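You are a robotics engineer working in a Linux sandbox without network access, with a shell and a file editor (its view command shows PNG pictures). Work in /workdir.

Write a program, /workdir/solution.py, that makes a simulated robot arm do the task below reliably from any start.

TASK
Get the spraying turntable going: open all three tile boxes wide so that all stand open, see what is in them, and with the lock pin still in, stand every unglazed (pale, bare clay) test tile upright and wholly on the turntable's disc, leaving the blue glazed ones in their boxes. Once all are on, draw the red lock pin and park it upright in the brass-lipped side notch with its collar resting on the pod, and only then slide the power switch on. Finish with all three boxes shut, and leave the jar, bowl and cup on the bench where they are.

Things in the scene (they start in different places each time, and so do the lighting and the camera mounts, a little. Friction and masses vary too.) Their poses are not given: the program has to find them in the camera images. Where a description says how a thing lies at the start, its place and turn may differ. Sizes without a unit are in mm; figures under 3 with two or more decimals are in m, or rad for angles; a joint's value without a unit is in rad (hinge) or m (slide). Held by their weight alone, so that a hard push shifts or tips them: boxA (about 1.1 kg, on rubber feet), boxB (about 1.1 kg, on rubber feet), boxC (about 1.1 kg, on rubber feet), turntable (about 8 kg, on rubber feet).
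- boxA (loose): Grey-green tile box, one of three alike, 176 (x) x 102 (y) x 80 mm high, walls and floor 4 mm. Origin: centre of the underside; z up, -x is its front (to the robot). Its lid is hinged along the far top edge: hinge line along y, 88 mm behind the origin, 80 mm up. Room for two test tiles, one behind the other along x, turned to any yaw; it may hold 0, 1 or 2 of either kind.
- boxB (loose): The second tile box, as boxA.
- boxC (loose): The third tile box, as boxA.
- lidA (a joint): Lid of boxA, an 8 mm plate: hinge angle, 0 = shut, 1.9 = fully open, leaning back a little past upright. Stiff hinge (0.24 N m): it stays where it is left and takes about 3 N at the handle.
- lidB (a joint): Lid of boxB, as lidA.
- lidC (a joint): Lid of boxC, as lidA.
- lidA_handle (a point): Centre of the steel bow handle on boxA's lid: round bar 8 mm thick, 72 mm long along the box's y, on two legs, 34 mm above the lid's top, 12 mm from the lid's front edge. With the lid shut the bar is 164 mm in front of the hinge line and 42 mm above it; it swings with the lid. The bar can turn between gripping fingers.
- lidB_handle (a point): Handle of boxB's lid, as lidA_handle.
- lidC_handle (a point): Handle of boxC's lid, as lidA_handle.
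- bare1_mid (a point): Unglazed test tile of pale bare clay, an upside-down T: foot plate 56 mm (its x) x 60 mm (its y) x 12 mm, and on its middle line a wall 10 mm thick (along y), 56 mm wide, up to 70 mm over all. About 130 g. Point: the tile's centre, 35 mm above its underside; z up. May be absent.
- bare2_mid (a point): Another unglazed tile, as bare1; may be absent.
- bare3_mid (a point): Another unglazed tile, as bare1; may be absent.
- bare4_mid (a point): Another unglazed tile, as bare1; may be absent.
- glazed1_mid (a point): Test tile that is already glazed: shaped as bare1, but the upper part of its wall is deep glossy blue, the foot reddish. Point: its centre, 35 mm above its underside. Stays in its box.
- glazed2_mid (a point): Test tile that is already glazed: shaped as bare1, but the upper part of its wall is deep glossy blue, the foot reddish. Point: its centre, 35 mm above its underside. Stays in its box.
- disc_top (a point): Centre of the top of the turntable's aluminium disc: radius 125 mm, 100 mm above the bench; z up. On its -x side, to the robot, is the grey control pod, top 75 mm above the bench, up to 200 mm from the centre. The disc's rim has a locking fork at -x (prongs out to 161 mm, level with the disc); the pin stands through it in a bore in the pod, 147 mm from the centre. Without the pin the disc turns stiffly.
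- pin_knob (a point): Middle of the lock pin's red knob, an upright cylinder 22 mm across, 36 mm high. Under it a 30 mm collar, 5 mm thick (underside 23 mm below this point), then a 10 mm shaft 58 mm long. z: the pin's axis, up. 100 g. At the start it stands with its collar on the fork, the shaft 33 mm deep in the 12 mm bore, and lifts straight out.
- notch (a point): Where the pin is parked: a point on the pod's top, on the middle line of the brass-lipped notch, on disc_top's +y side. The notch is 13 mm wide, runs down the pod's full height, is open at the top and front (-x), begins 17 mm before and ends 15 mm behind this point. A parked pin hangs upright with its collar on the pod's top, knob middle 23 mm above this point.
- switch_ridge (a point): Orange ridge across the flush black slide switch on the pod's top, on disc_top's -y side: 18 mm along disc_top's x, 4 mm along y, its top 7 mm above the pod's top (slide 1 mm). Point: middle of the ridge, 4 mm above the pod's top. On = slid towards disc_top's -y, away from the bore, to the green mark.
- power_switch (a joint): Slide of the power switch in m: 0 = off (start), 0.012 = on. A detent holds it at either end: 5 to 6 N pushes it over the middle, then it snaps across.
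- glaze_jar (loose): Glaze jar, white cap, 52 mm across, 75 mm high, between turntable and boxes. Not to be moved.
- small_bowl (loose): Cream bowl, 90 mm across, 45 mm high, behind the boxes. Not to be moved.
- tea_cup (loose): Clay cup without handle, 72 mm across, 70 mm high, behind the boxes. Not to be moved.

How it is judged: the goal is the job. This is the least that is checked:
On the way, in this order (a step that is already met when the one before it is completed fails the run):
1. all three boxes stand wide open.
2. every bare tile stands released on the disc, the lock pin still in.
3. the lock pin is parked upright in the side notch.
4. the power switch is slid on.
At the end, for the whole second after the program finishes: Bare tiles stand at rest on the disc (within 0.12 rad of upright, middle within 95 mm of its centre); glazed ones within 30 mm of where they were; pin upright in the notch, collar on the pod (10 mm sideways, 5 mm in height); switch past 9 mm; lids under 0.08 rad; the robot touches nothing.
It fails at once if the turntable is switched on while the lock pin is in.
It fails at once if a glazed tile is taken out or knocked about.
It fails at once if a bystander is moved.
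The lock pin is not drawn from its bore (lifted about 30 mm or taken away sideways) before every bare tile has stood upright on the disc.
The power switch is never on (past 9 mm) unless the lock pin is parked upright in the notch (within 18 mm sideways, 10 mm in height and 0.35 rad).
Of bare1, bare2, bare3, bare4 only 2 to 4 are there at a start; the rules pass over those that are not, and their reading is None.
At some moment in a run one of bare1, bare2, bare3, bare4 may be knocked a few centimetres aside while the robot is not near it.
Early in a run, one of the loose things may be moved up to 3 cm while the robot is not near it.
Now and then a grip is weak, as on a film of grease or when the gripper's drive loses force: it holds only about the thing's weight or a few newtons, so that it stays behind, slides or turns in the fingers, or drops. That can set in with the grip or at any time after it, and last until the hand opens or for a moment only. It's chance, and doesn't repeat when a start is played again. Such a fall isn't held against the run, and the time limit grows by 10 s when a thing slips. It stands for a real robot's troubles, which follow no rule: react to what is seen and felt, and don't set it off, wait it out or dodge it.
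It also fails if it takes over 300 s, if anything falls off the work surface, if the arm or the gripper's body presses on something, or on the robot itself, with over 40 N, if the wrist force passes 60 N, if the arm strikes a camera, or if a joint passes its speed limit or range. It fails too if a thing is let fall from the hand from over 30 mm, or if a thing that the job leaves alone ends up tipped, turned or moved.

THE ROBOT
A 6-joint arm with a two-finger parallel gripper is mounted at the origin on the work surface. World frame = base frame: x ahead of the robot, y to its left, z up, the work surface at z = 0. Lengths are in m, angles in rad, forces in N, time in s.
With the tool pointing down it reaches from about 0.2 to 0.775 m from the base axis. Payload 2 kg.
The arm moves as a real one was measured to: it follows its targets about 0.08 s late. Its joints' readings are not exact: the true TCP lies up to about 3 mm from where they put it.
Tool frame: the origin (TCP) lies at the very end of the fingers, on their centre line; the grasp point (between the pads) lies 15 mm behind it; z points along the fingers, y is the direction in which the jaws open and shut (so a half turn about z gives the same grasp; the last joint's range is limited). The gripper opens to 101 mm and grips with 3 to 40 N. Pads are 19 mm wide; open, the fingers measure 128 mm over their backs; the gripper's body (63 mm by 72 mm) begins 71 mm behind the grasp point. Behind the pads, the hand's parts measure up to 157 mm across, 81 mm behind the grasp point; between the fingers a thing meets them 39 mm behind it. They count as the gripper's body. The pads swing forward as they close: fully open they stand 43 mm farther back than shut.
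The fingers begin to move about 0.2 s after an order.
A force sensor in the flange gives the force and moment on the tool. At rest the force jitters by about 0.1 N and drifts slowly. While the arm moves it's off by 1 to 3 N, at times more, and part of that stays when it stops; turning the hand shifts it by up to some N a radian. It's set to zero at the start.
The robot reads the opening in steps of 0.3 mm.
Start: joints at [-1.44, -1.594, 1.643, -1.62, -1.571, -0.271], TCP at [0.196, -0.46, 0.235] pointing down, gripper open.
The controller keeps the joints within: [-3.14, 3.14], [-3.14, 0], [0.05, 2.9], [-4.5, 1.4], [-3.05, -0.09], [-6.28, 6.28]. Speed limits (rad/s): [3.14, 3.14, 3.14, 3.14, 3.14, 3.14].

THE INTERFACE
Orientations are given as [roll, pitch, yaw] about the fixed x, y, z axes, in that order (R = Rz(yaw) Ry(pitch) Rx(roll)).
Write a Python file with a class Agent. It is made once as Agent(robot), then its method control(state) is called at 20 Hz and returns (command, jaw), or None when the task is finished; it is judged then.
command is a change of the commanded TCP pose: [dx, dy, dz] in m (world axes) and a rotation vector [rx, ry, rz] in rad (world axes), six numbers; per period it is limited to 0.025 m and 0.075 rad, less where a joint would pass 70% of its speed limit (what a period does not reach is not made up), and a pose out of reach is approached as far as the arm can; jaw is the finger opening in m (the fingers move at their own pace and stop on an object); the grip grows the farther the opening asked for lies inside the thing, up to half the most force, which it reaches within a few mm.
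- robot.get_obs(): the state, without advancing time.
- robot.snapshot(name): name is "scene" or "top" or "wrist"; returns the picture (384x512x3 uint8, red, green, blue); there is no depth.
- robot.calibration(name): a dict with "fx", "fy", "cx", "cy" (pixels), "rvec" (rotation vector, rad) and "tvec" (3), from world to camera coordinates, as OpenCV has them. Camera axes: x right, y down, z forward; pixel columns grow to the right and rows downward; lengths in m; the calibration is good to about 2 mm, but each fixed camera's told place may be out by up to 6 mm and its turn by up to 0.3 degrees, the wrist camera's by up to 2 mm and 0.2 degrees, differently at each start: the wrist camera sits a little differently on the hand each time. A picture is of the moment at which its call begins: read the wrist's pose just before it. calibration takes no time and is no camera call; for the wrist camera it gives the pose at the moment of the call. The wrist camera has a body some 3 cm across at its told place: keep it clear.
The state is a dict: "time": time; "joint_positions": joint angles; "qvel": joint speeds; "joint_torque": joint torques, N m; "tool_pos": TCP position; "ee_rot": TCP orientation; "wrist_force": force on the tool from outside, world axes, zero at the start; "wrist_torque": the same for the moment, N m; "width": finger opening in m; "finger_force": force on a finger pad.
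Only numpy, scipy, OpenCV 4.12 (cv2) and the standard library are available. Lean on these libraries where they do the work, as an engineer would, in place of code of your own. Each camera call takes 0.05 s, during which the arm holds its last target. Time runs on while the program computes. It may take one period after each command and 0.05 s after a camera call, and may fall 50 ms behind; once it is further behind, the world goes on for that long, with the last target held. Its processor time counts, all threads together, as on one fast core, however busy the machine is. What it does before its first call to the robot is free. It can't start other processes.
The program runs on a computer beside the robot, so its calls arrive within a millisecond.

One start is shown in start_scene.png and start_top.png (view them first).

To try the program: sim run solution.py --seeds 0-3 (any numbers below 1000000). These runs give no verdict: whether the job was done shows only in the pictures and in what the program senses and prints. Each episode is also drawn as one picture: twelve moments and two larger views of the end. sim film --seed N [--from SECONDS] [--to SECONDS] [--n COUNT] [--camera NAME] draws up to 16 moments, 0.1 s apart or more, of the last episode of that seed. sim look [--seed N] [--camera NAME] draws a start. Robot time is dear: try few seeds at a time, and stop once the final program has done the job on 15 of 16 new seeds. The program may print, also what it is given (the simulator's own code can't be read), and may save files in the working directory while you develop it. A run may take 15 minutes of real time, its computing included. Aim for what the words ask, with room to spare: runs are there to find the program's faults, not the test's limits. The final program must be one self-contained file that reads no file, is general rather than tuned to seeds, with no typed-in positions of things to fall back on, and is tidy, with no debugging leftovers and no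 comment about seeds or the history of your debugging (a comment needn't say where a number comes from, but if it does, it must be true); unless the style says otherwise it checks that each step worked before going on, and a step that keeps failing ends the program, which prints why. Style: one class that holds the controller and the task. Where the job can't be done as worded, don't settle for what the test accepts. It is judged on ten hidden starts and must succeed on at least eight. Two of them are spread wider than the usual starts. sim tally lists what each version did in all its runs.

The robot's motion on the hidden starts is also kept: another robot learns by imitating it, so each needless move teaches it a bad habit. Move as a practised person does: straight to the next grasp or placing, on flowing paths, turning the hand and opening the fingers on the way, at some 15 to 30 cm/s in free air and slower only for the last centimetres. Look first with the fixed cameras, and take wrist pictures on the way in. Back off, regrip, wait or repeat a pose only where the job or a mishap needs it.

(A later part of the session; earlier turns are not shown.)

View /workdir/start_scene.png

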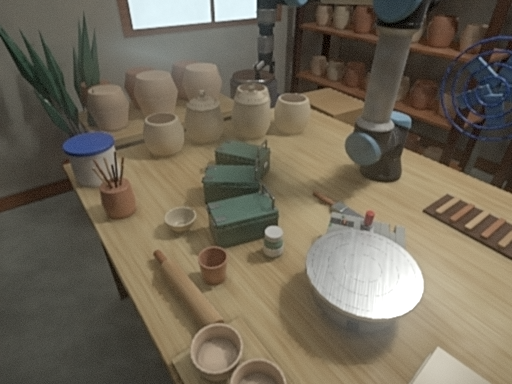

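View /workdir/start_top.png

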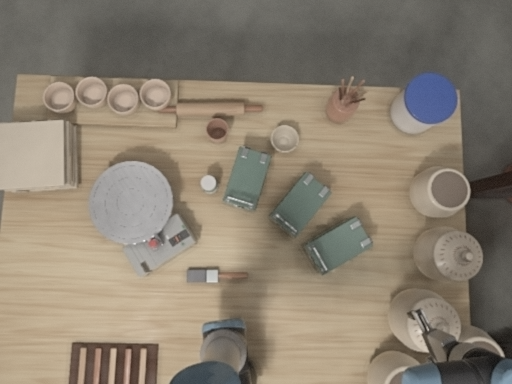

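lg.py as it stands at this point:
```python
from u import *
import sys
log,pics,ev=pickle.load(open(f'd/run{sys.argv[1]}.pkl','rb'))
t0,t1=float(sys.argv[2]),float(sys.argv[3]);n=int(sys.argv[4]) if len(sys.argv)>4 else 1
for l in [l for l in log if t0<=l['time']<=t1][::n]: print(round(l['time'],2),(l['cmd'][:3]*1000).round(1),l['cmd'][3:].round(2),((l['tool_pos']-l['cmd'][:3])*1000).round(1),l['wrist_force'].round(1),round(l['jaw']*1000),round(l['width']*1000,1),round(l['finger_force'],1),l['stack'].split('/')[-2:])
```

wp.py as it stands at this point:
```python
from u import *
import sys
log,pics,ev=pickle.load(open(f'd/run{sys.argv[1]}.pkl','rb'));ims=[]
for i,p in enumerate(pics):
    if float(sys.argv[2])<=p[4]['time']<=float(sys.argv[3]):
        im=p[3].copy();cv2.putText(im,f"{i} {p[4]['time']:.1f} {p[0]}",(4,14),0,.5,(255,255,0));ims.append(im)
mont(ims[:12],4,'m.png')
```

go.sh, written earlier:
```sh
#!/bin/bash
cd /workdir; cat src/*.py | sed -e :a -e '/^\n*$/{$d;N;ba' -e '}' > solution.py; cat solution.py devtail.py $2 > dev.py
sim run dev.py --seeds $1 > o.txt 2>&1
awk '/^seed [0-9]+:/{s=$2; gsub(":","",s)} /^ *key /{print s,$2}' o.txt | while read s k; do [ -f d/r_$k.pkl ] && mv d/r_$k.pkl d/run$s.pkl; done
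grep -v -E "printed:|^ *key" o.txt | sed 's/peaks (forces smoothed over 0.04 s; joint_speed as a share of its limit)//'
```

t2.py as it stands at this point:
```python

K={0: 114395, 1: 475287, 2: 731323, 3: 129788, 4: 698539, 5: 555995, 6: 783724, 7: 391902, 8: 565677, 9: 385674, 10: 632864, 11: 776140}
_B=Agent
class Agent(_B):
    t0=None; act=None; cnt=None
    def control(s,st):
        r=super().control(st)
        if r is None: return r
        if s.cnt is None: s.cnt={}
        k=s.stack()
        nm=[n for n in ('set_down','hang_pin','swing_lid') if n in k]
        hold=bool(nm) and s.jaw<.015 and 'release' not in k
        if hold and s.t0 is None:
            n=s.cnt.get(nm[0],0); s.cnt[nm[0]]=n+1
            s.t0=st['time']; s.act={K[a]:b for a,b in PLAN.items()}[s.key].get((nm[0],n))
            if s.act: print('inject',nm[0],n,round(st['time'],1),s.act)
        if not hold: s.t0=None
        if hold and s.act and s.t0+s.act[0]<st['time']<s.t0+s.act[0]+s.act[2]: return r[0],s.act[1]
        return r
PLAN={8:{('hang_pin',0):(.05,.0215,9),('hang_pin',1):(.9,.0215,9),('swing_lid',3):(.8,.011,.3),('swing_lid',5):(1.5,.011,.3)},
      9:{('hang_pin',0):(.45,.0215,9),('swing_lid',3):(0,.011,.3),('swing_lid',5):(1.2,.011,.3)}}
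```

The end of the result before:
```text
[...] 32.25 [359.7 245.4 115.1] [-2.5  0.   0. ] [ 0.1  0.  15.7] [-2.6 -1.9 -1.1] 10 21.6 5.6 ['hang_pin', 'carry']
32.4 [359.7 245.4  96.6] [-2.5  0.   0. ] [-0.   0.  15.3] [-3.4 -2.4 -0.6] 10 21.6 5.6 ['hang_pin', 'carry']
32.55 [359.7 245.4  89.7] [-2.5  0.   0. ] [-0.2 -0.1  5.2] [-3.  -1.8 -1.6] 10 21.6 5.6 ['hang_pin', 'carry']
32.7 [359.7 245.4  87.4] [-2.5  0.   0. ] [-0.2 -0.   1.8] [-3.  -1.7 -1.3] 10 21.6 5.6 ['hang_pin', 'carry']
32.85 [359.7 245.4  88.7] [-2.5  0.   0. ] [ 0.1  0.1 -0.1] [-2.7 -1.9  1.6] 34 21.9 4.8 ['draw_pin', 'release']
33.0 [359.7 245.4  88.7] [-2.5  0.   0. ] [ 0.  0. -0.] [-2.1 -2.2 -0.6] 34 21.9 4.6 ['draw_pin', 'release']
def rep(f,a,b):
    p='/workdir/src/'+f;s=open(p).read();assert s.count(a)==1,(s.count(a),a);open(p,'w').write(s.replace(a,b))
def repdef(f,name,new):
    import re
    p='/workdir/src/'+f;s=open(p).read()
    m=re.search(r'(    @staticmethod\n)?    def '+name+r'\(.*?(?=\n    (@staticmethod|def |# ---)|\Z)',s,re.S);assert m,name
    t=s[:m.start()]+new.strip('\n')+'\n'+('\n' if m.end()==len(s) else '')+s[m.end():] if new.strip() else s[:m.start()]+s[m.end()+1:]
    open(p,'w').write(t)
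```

```bash
cd /workdir && sed -i 's/\.0215/.0217/g' t2.py && sed -i "s/,('swing_lid',3):(0,.011,.3),('swing_lid',5):(1.2,.011,.3)}}/}}/" t2.py && tail -3 t2.py && ./go.sh 8,9 t2.py
```

```text
        return r
PLAN={8:{('hang_pin',0):(.05,.0217,9),('hang_pin',1):(.9,.0217,9),('swing_lid',3):(.8,.011,.3),('swing_lid',5):(1.5,.011,.3)},
      9:{('hang_pin',0):(.45,.0217,9)}}
seed 8: stopped at 53.54 s: the force at the wrist passed 60 N (53.54 s)
  : {'wrist_N': 61.63, 'joint_speed': 0.55}
    27.1 s: a tile is no longer well on the disc
    27.9 s: a tile is not where it was expected
    30.5 s: a tile is not where it was expected
    50.8 s: no firm hold on a tile
seed 9: ran (57.9 s)
  : {'wrist_N': 20.1, 'joint_speed': 0.59}
    inject hang_pin 0 30.4 (0.45, 0.0217, 9)
    31.1 s: the grip on the pin has gone weak, putting it down
    51.5 s: a tile is no longer well on the disc
    54.0 s: a tile is not where it was expected
seed 8 drawn, picture: /workdir/pics/film_51_8.png
seed 9 drawn, picture: /workdir/pics/film_51_9.png
2 run
```

```bash
cd /workdir && python lg.py 8 46 54 3 | cut -c1-160; python wp.py 8 20 60; cp m.png m8.png; python wp.py 9 30 60; cp m.png m9.png; python lg.py 9 48 58 6 | cut -c1-160
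```

View /workdir/m8.png

View /workdir/m9.png

```text
46.0 [183.5 436.2  59.5] [-0.05  0.    1.25] [ 9.5 -0.4 -3.3] [ 2.5 -0.2  1. ] 68 67.9 0.0 ['stand_up', 'follow']
46.15 [172.1 436.7  63.3] [-0.05  0.    1.25] [ 9.5 -0.4 -3.2] [2.6 0.6 0.8] 68 67.9 0.0 ['stand_up', 'follow']
46.3 [160.7 437.2  67.1] [-0.05  0.    1.25] [ 9.5 -0.4 -3.3] [ 2.4 -0.3  0.9] 68 67.9 0.0 ['stand_up', 'follow']
46.45 [147.2 437.9  75.1] [-0.05  0.    1.21] [11.3 -0.5 -7.3] [ 2.6 -0.  -0.1] 68 67.9 0.0 ['stand_up', 'follow']
46.6 [143.7 438.   92.3] [-0.05  0.    1.06] [  2.6  -0.3 -15.1] [1.9 1.6 0.5] 68 67.9 0.0 ['stand_up', 'follow']
46.75 [143.7 438.  112.9] [-0.05  0.    0.86] [  0.2  -0.5 -18. ] [3.8 1.4 0.7] 68 67.9 0.0 ['stand_up', 'follow']
46.9 [143.7 438.  133.5] [-0.05  0.    0.65] [  0.2  -0.2 -17.8] [2.3 1.2 1.2] 68 67.9 0.0 ['stand_up', 'follow']
47.05 [143.7 438.  154.1] [-0.05  0.    0.45] [  0.2  -0.1 -17.7] [ 3.8 -1.1  1.4] 68 67.9 0.0 ['stand_up', 'follow']
47.2 [143.7 438.  174.8] [-0.05  0.    0.25] [  0.2  -0.  -17.7] [ 4.8 -0.4  2.2] 68 67.9 0.0 ['stand_up', 'follow']
47.35 [143.7 438.  192.2] [-0.05  0.    0.08] [  0.2  -0.1 -14.5] [ 6.3 -0.2  1.3] 68 67.9 0.0 ['stand_up', 'follow']
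47.5 [146.4 437.9 200.9] [-0.11  0.   -0.01] [-2.   0.1 -6.8] [ 5.3 -0.3  1.6] 26 67.9 0.0 ['move_tile', 'follow']
47.65 [154.2 437.5 200.5] [-0.29  0.   -0.01] [-5.9  0.4  0.4] [ 6.  -0.1 -0.1] 26 63.0 0.0 ['move_tile', 'follow']
47.8 [162.7 437.1 199.5] [-0.5   0.   -0.01] [-7.   0.3  0.8] [ 3.7 -0.9 -0. ] 26 44.0 0.0 ['move_tile', 'follow']
47.95 [171.3 436.8 198.5] [-0.7   0.   -0.01] [-7.1  0.3  0.8] [ 3.6  0.9 -0.4] 26 26.4 0.0 ['move_tile', 'follow']
48.1 [179.8 436.4 197.5] [-0.9   0.   -0.01] [-7.1  0.3  0.8] [ 1.3 -1.1 -0.5] 26 26.1 0.0 ['move_tile', 'follow']
48.25 [188.4 436.  196.5] [-1.1   0.   -0.01] [-7.1  0.3  0.8] [ 0.5 -0.9  1.2] 26 26.1 0.0 ['move_tile', 'follow']
48.4 [196.9 435.6 195.5] [-1.31  0.   -0.  ] [-7.2  0.3  0.8] [0.2 0.4 0.7] 26 26.1 0.0 ['move_tile', 'follow']
48.55 [205.3 435.2 186.9] [-1.5  0.  -0. ] [-6.9  0.4  7.9] [-0.4  0.4  2.2] 26 26.1 0.0 ['move_tile', 'follow']
48.75 [211.2 435.1 162.7] [-1.62  0.    0.  ] [-4.5  0.4 19.9] [-1.1  2.4  1.9] 26 26.1 0.0 ['reach_in', 'feel']
48.9 [214.6 435.4 135.9] [-1.62  0.    0.  ] [-2.7 -0.1 22.4] [-1.7  1.7  0.7] 26 26.1 0.0 ['reach_in', 'feel']
49.05 [217.4 435.8 109. ] [-1.59  0.    0.  ] [-2.3 -0.3 22.4] [-1.3  1.   0.7] 26 26.1 0.0 ['reach_in', 'feel']
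49.2 [218.9 436.   85.4] [-1.57  0.    0.  ] [-1.1 -0.1 19.5] [-0.3  1.5 -1.2] 26 26.1 0.0 ['reach_in', 'feel']
49.35 [219.  436.   66.2] [-1.57  0.    0.  ] [-0.1 -0.  15.9] [-0.6  2.2  0.3] 26 26.1 0.0 ['reach_in', 'feel']
49.5 [219.  436.   50.2] [-1.57  0.    0.  ] [-0.  0. 13.] [-0.2  1.3  0.5] 26 26.1 0.0 ['reach_in', 'feel']
49.65 [219. 436.  44.] [-1.57  0.    0.  ] [-0.1 -0.1  4.4] [-0.2  2.  -1.7] 0 26.1 0.0 ['move_tile', 'follow']
49.85 [219. 436.  44.] [-1.57  0.    0.  ] [-0.1 -0.  -0.1] [-1.4  1.6  0.8] 0 21.0 0.2 ['move_tile', 'gripped']
50.0 [219. 436.  44.] [-1.57  0.    0.  ] [0.  0.1 0.2] [-2.3  0.9  4.6] 0 15.6 16.3 ['move_tile', 'gripped']
50.15 [219. 436.  44.] [-1.57  0.    0.  ] [0.  0.1 0.2] [-2.2  1.1  4.4] 0 15.6 16.3 ['move_tile', 'gripped']
50.3 [219. 436.  44.] [-1.57  0.    0.  ] [0.  0.1 0.2] [-2.2  1.   4.4] 0 15.6 16.3 ['move_tile', 'gripped']
50.45 [219. 436.  44.] [-1.57  0.    0.  ] [0.  0.1 0.2] [-2.4  1.1  4.8] 0 15.6 16.3 ['move_tile', 'gripped']
50.6 [219. 436.  44.] [-1.57  0.    0.  ] [0.  0.1 0.2] [-2.2  1.   4.6] 0 15.6 16.3 ['move_tile', 'gripped']
50.75 [219. 436.  44.] [-1.57  0.    0.  ] [0.  0.1 0.2] [-2.4  1.1  4.6] 26 15.6 16.3 ['move_tile', 'release']
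50.9 [219. 436.  44.] [-1.57  0.    0.  ] [0.  0.1 0.2] [-2.2  0.9  4.7] 26 15.6 16.3 ['move_tile', 'release']
51.05 [219. 436.  48.] [-1.57  0.    0.  ] [-0.  -0.  -3.9] [-1.   1.4 -0.3] 26 25.6 0.0 ['move_tile', 'follow']
51.2 [219. 436.  69.] [-1.57  0.    0.  ] [ -0.2  -0.2 -18.2] [-0.9  1.7 -2. ] 26 26.1 0.0 ['move_tile', 'follow']
51.35 [219.  436.  100.5] [-1.57  0.    0.  ] [ -0.1  -0.1 -26.6] [-1.   0.9 -0.5] 26 26.1 0.0 ['move_tile', 'follow']
51.5 [219. 436. 137.] [-1.57  0.    0.  ] [  0.    0.  -30.7] [ 0.   1.  -0.5] 26 26.1 0.0 ['move_tile', 'follow']
51.65 [219.  436.  164.6] [-1.57  0.    0.  ] [  0.2   0.2 -22.3] [-1.8  1.9 -0.9] 26 26.1 0.0 ['move_tile', 'follow']
51.8 [219.  436.  173.7] [-1.57  0.    0.  ] [ 0.2  0.3 -6.8] [-0.9  0.5 -0.3] 26 26.1 0.0 ['search_tiles', 'search_tiles']
52.0 [219.2 436.1 172.5] [-1.52  0.    0.  ] [-0.2 -0.1  1.7] [-1.3  1.8 -0.2] 26 26.1 0.0 ['reach_in', 'feel']
52.15 [220.  436.4 163.6] [-1.36  0.    0.  ] [-0.6 -0.2  7.6] [-0.8  1.1  0.8] 26 26.1 0.0 ['reach_in', 'feel']
52.3 [221.  436.8 152.5] [-1.16  0.    0.  ] [-0.8 -0.3  9.3] [-0.2  0.7 -0.2] 26 26.1 0.0 ['reach_in', 'feel']
52.45 [221.9 437.3 141.3] [-0.96  0.    0.  ] [-0.8 -0.3  9.3] [0.5 0.6 0.3] 26 26.1 0.0 ['reach_in', 'feel']
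52.6 [222.9 437.7 130.1] [-0.75  0.    0.  ] [-0.8 -0.3  9.3] [ 1.2 -0.3 -0.2] 26 26.1 0.0 ['reach_in', 'feel']
52.75 [223.9 438.1 118.9] [-0.55  0.    0.  ] [-0.8 -0.3  9.3] [2.3 0.2 0.6] 26 26.1 0.0 ['reach_in', 'feel']
52.9 [224.8 438.5 107.7] [-0.35  0.    0.  ] [-0.8 -0.3  9.3] [ 3.  -0.8 -0.7] 26 26.1 0.0 ['reach_in', 'feel']
53.05 [225.7 438.9  96.6] [-0.16  0.    0.  ] [-0.7 -0.3  9.3] [ 4.2 -0.8  1.5] 26 26.1 0.0 ['reach_in', 'feel']
53.2 [226.  439.   78.1] [-0.1  0.   0. ] [-0.1  0.  15.7] [ 4.3 -0.9 -0.4] 26 26.1 0.0 ['reach_in', 'feel']
53.35 [226.  439.   59.3] [-0.1  0.   0. ] [ 0.   0.  15.7] [5.  0.6 0.4] 26 26.1 0.0 ['reach_in', 'feel']
53.5 [226.  439.   56.8] [-0.1  0.   0. ] [0. 0. 0.] [-1.1 -7.2 42.3] 26 26.1 23.8 ['feel', 'relieve']
48.0 [ 519.2 -436.6  219. ] [-2.4 -0.2  0. ] [ 0.9 -1.  -0.4] [-0.7 -3.5  0.8] 6 7.1 10.0 ['move_lid', 'swing_lid']
48.3 [ 498.3 -413.9  233.4] [-2.4  -0.18  0.  ] [ 12.4 -13.6  -7.5] [ 1.1 -4.6  1.7] 6 7.1 10.2 ['move_lid', 'swing_lid']
48.6 [ 459.7 -371.7  242.7] [-2.4  -0.14  0.  ] [ 16.6 -18.3  -1.1] [-0.1 -4.4  2. ] 6 7.1 10.0 ['move_lid', 'swing_lid']
48.9 [ 421.3 -329.6  231.8] [-2.4 -0.1  0. ] [ 15.9 -17.5   7.2] [-1.5 -4.9  1.4] 6 7.1 10.1 ['move_lid', 'swing_lid']
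49.2 [ 387.6 -292.8  202.2] [-2.4  -0.07  0.  ] [ 13.4 -14.8  14.6] [-2.  -4.1  1. ] 6 7.1 10.0 ['move_lid', 'swing_lid']
49.5 [ 362.6 -265.6  157.4] [-2.4  -0.03  0.  ] [  9.3 -10.4  20.4] [-2.7 -2.6  0.3] 6 7.1 10.1 ['move_lid', 'swing_lid']
49.8 [ 352.5 -254.5  122.3] [-2.4 -0.   0. ] [ 2.5 -2.9 10.8] [-2.1 -3.4  0.1] 6 7.1 10.0 ['move_lid', 'swing_lid']
50.1 [ 351.2 -253.1  115.4] [-2.4 -0.   0. ] [ 0.4 -0.7  2.6] [-2.8 -3.4  0.7] 6 7.1 9.9 ['move_lid', 'swing_lid']
50.4 [ 351.1 -253.2  114.3] [-2.4  0.   0. ] [ 0.  -0.1  0.1] [-5.2  0.8  9.4] 18 7.1 10.8 ['move_lid', 'release']
50.7 [ 351.1 -253.2  123.3] [-2.4  0.   0. ] [-0.1  0.1 -8.3] [-2.7 -2.1 -0.8] 18 17.9 0.0 ['withdraw', 'follow']
51.0 [ 351.1 -253.1  158.8] [-2.4  0.   0. ] [ 0.1 -0.2 -9.2] [-2.1 -1.9 -0. ] 18 17.9 0.0 ['withdraw', 'follow']
51.35 [ 351.1 -253.1  159.3] [-2.4  0.   0. ] [-0. -0.  0.] [-2.5 -2.4 -1. ] 18 17.9 0.0 ['search_tiles', 'search_tiles']
51.65 [ 354.2 -237.6  161.6] [-2.4  0.   0. ] [ -2.6 -12.6  -1.9] [-2.4 -3.4 -0.1] 26 17.9 0.0 ['move_tile', 'follow']
51.95 [ 369.2 -164.9  172.2] [-2.41  0.    0.  ] [ -6.8 -33.8  -5. ] [-2.3 -1.4 -0.5] 26 26.1 0.0 ['move_tile', 'follow']
52.25 [385.9 -83.5 184.2] [-2.43  0.    0.  ] [ -6.8 -34.   -5. ] [-2.9 -1.7  0.3] 26 26.1 0.0 ['move_tile', 'follow']
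52.55 [402.6  -2.  196.1] [-2.44  0.    0.  ] [ -6.8 -34.   -5. ] [-3.3 -3.1 -1.4] 26 26.1 0.0 ['move_tile', 'follow']
52.85 [419.4  79.4 208. ] [-2.45  0.    0.  ] [ -6.8 -34.1  -4.9] [-2.6 -1.2 -0.4] 26 26.1 0.0 ['move_tile', 'follow']
53.15 [436.1 160.9 219.9] [-2.47  0.    0.  ] [ -6.8 -34.1  -4.9] [-1.8 -1.8  0.5] 26 26.1 0.0 ['move_tile', 'follow']
53.45 [452.8 242.3 231.9] [-2.48  0.    0.  ] [ -6.8 -34.1  -4.9] [-2.2 -2.4 -1.7] 26 26.1 0.0 ['move_tile', 'follow']
53.75 [467.4 313.3 241.7] [-2.49  0.    0.  ] [ -5.  -24.8  -3. ] [-2.2 -1.  -1.3] 26 26.1 0.0 ['move_tile', 'follow']
54.1 [479.3 335.9 240.7] [-2.49 -0.    0.  ] [-7.7 -7.  -7.7] [-3.7 -2.1 -1.8] 26 26.1 0.0 ['look_at', 'follow']
54.4 [501.3 349.2 274.3] [-2.49 -0.    0.  ] [-5.7 -3.5 -8.9] [-2.7 -1.1  0.1] 26 26.1 0.0 ['look_at', 'follow']
54.75 [501.7 349.4 275. ] [-2.49  0.    0.  ] [ 0.  0. -0.] [-3.  -2.4 -0.7] 26 26.1 0.0 ['search_tiles', 'search_tiles']
55.05 [501.7 349.4 275. ] [-2.49  0.    0.  ] [-0.  0. -0.] [-2.9 -2.4 -0.8] 26 26.1 0.0 ['search_tiles', 'search_tiles']
55.35 [501.7 349.4 275. ] [-2.49  0.    0.  ] [-0.  0. -0.] [-3.1 -2.5 -0.9] 26 26.1 0.0 ['search_tiles', 'search_tiles']
55.65 [501.7 349.4 275. ] [-2.49  0.    0.  ] [-0.  0. -0.] [-3.  -2.4 -0.9] 26 26.1 0.0 ['search_tiles', 'search_tiles']
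55.95 [486.5 337.6 259.1] [-2.49  0.    0.  ] [11.2  8.6 11.4] [-1.8 -1.1  1.2] 26 26.1 0.0 ['move_tile', 'follow']
56.3 [469.5 324.4 223.5] [-2.49  0.    0.  ] [2.4 1.9 8.6] [-3.4 -2.8 -1.3] 26 26.1 0.0 ['withdraw', 'follow']
56.6 [472.5 326.8 234.4] [-2.49  0.    0.  ] [-0.2 -0.2 -0.9] [-2.7 -2.4 -0. ] 26 26.1 0.0 ['']
```

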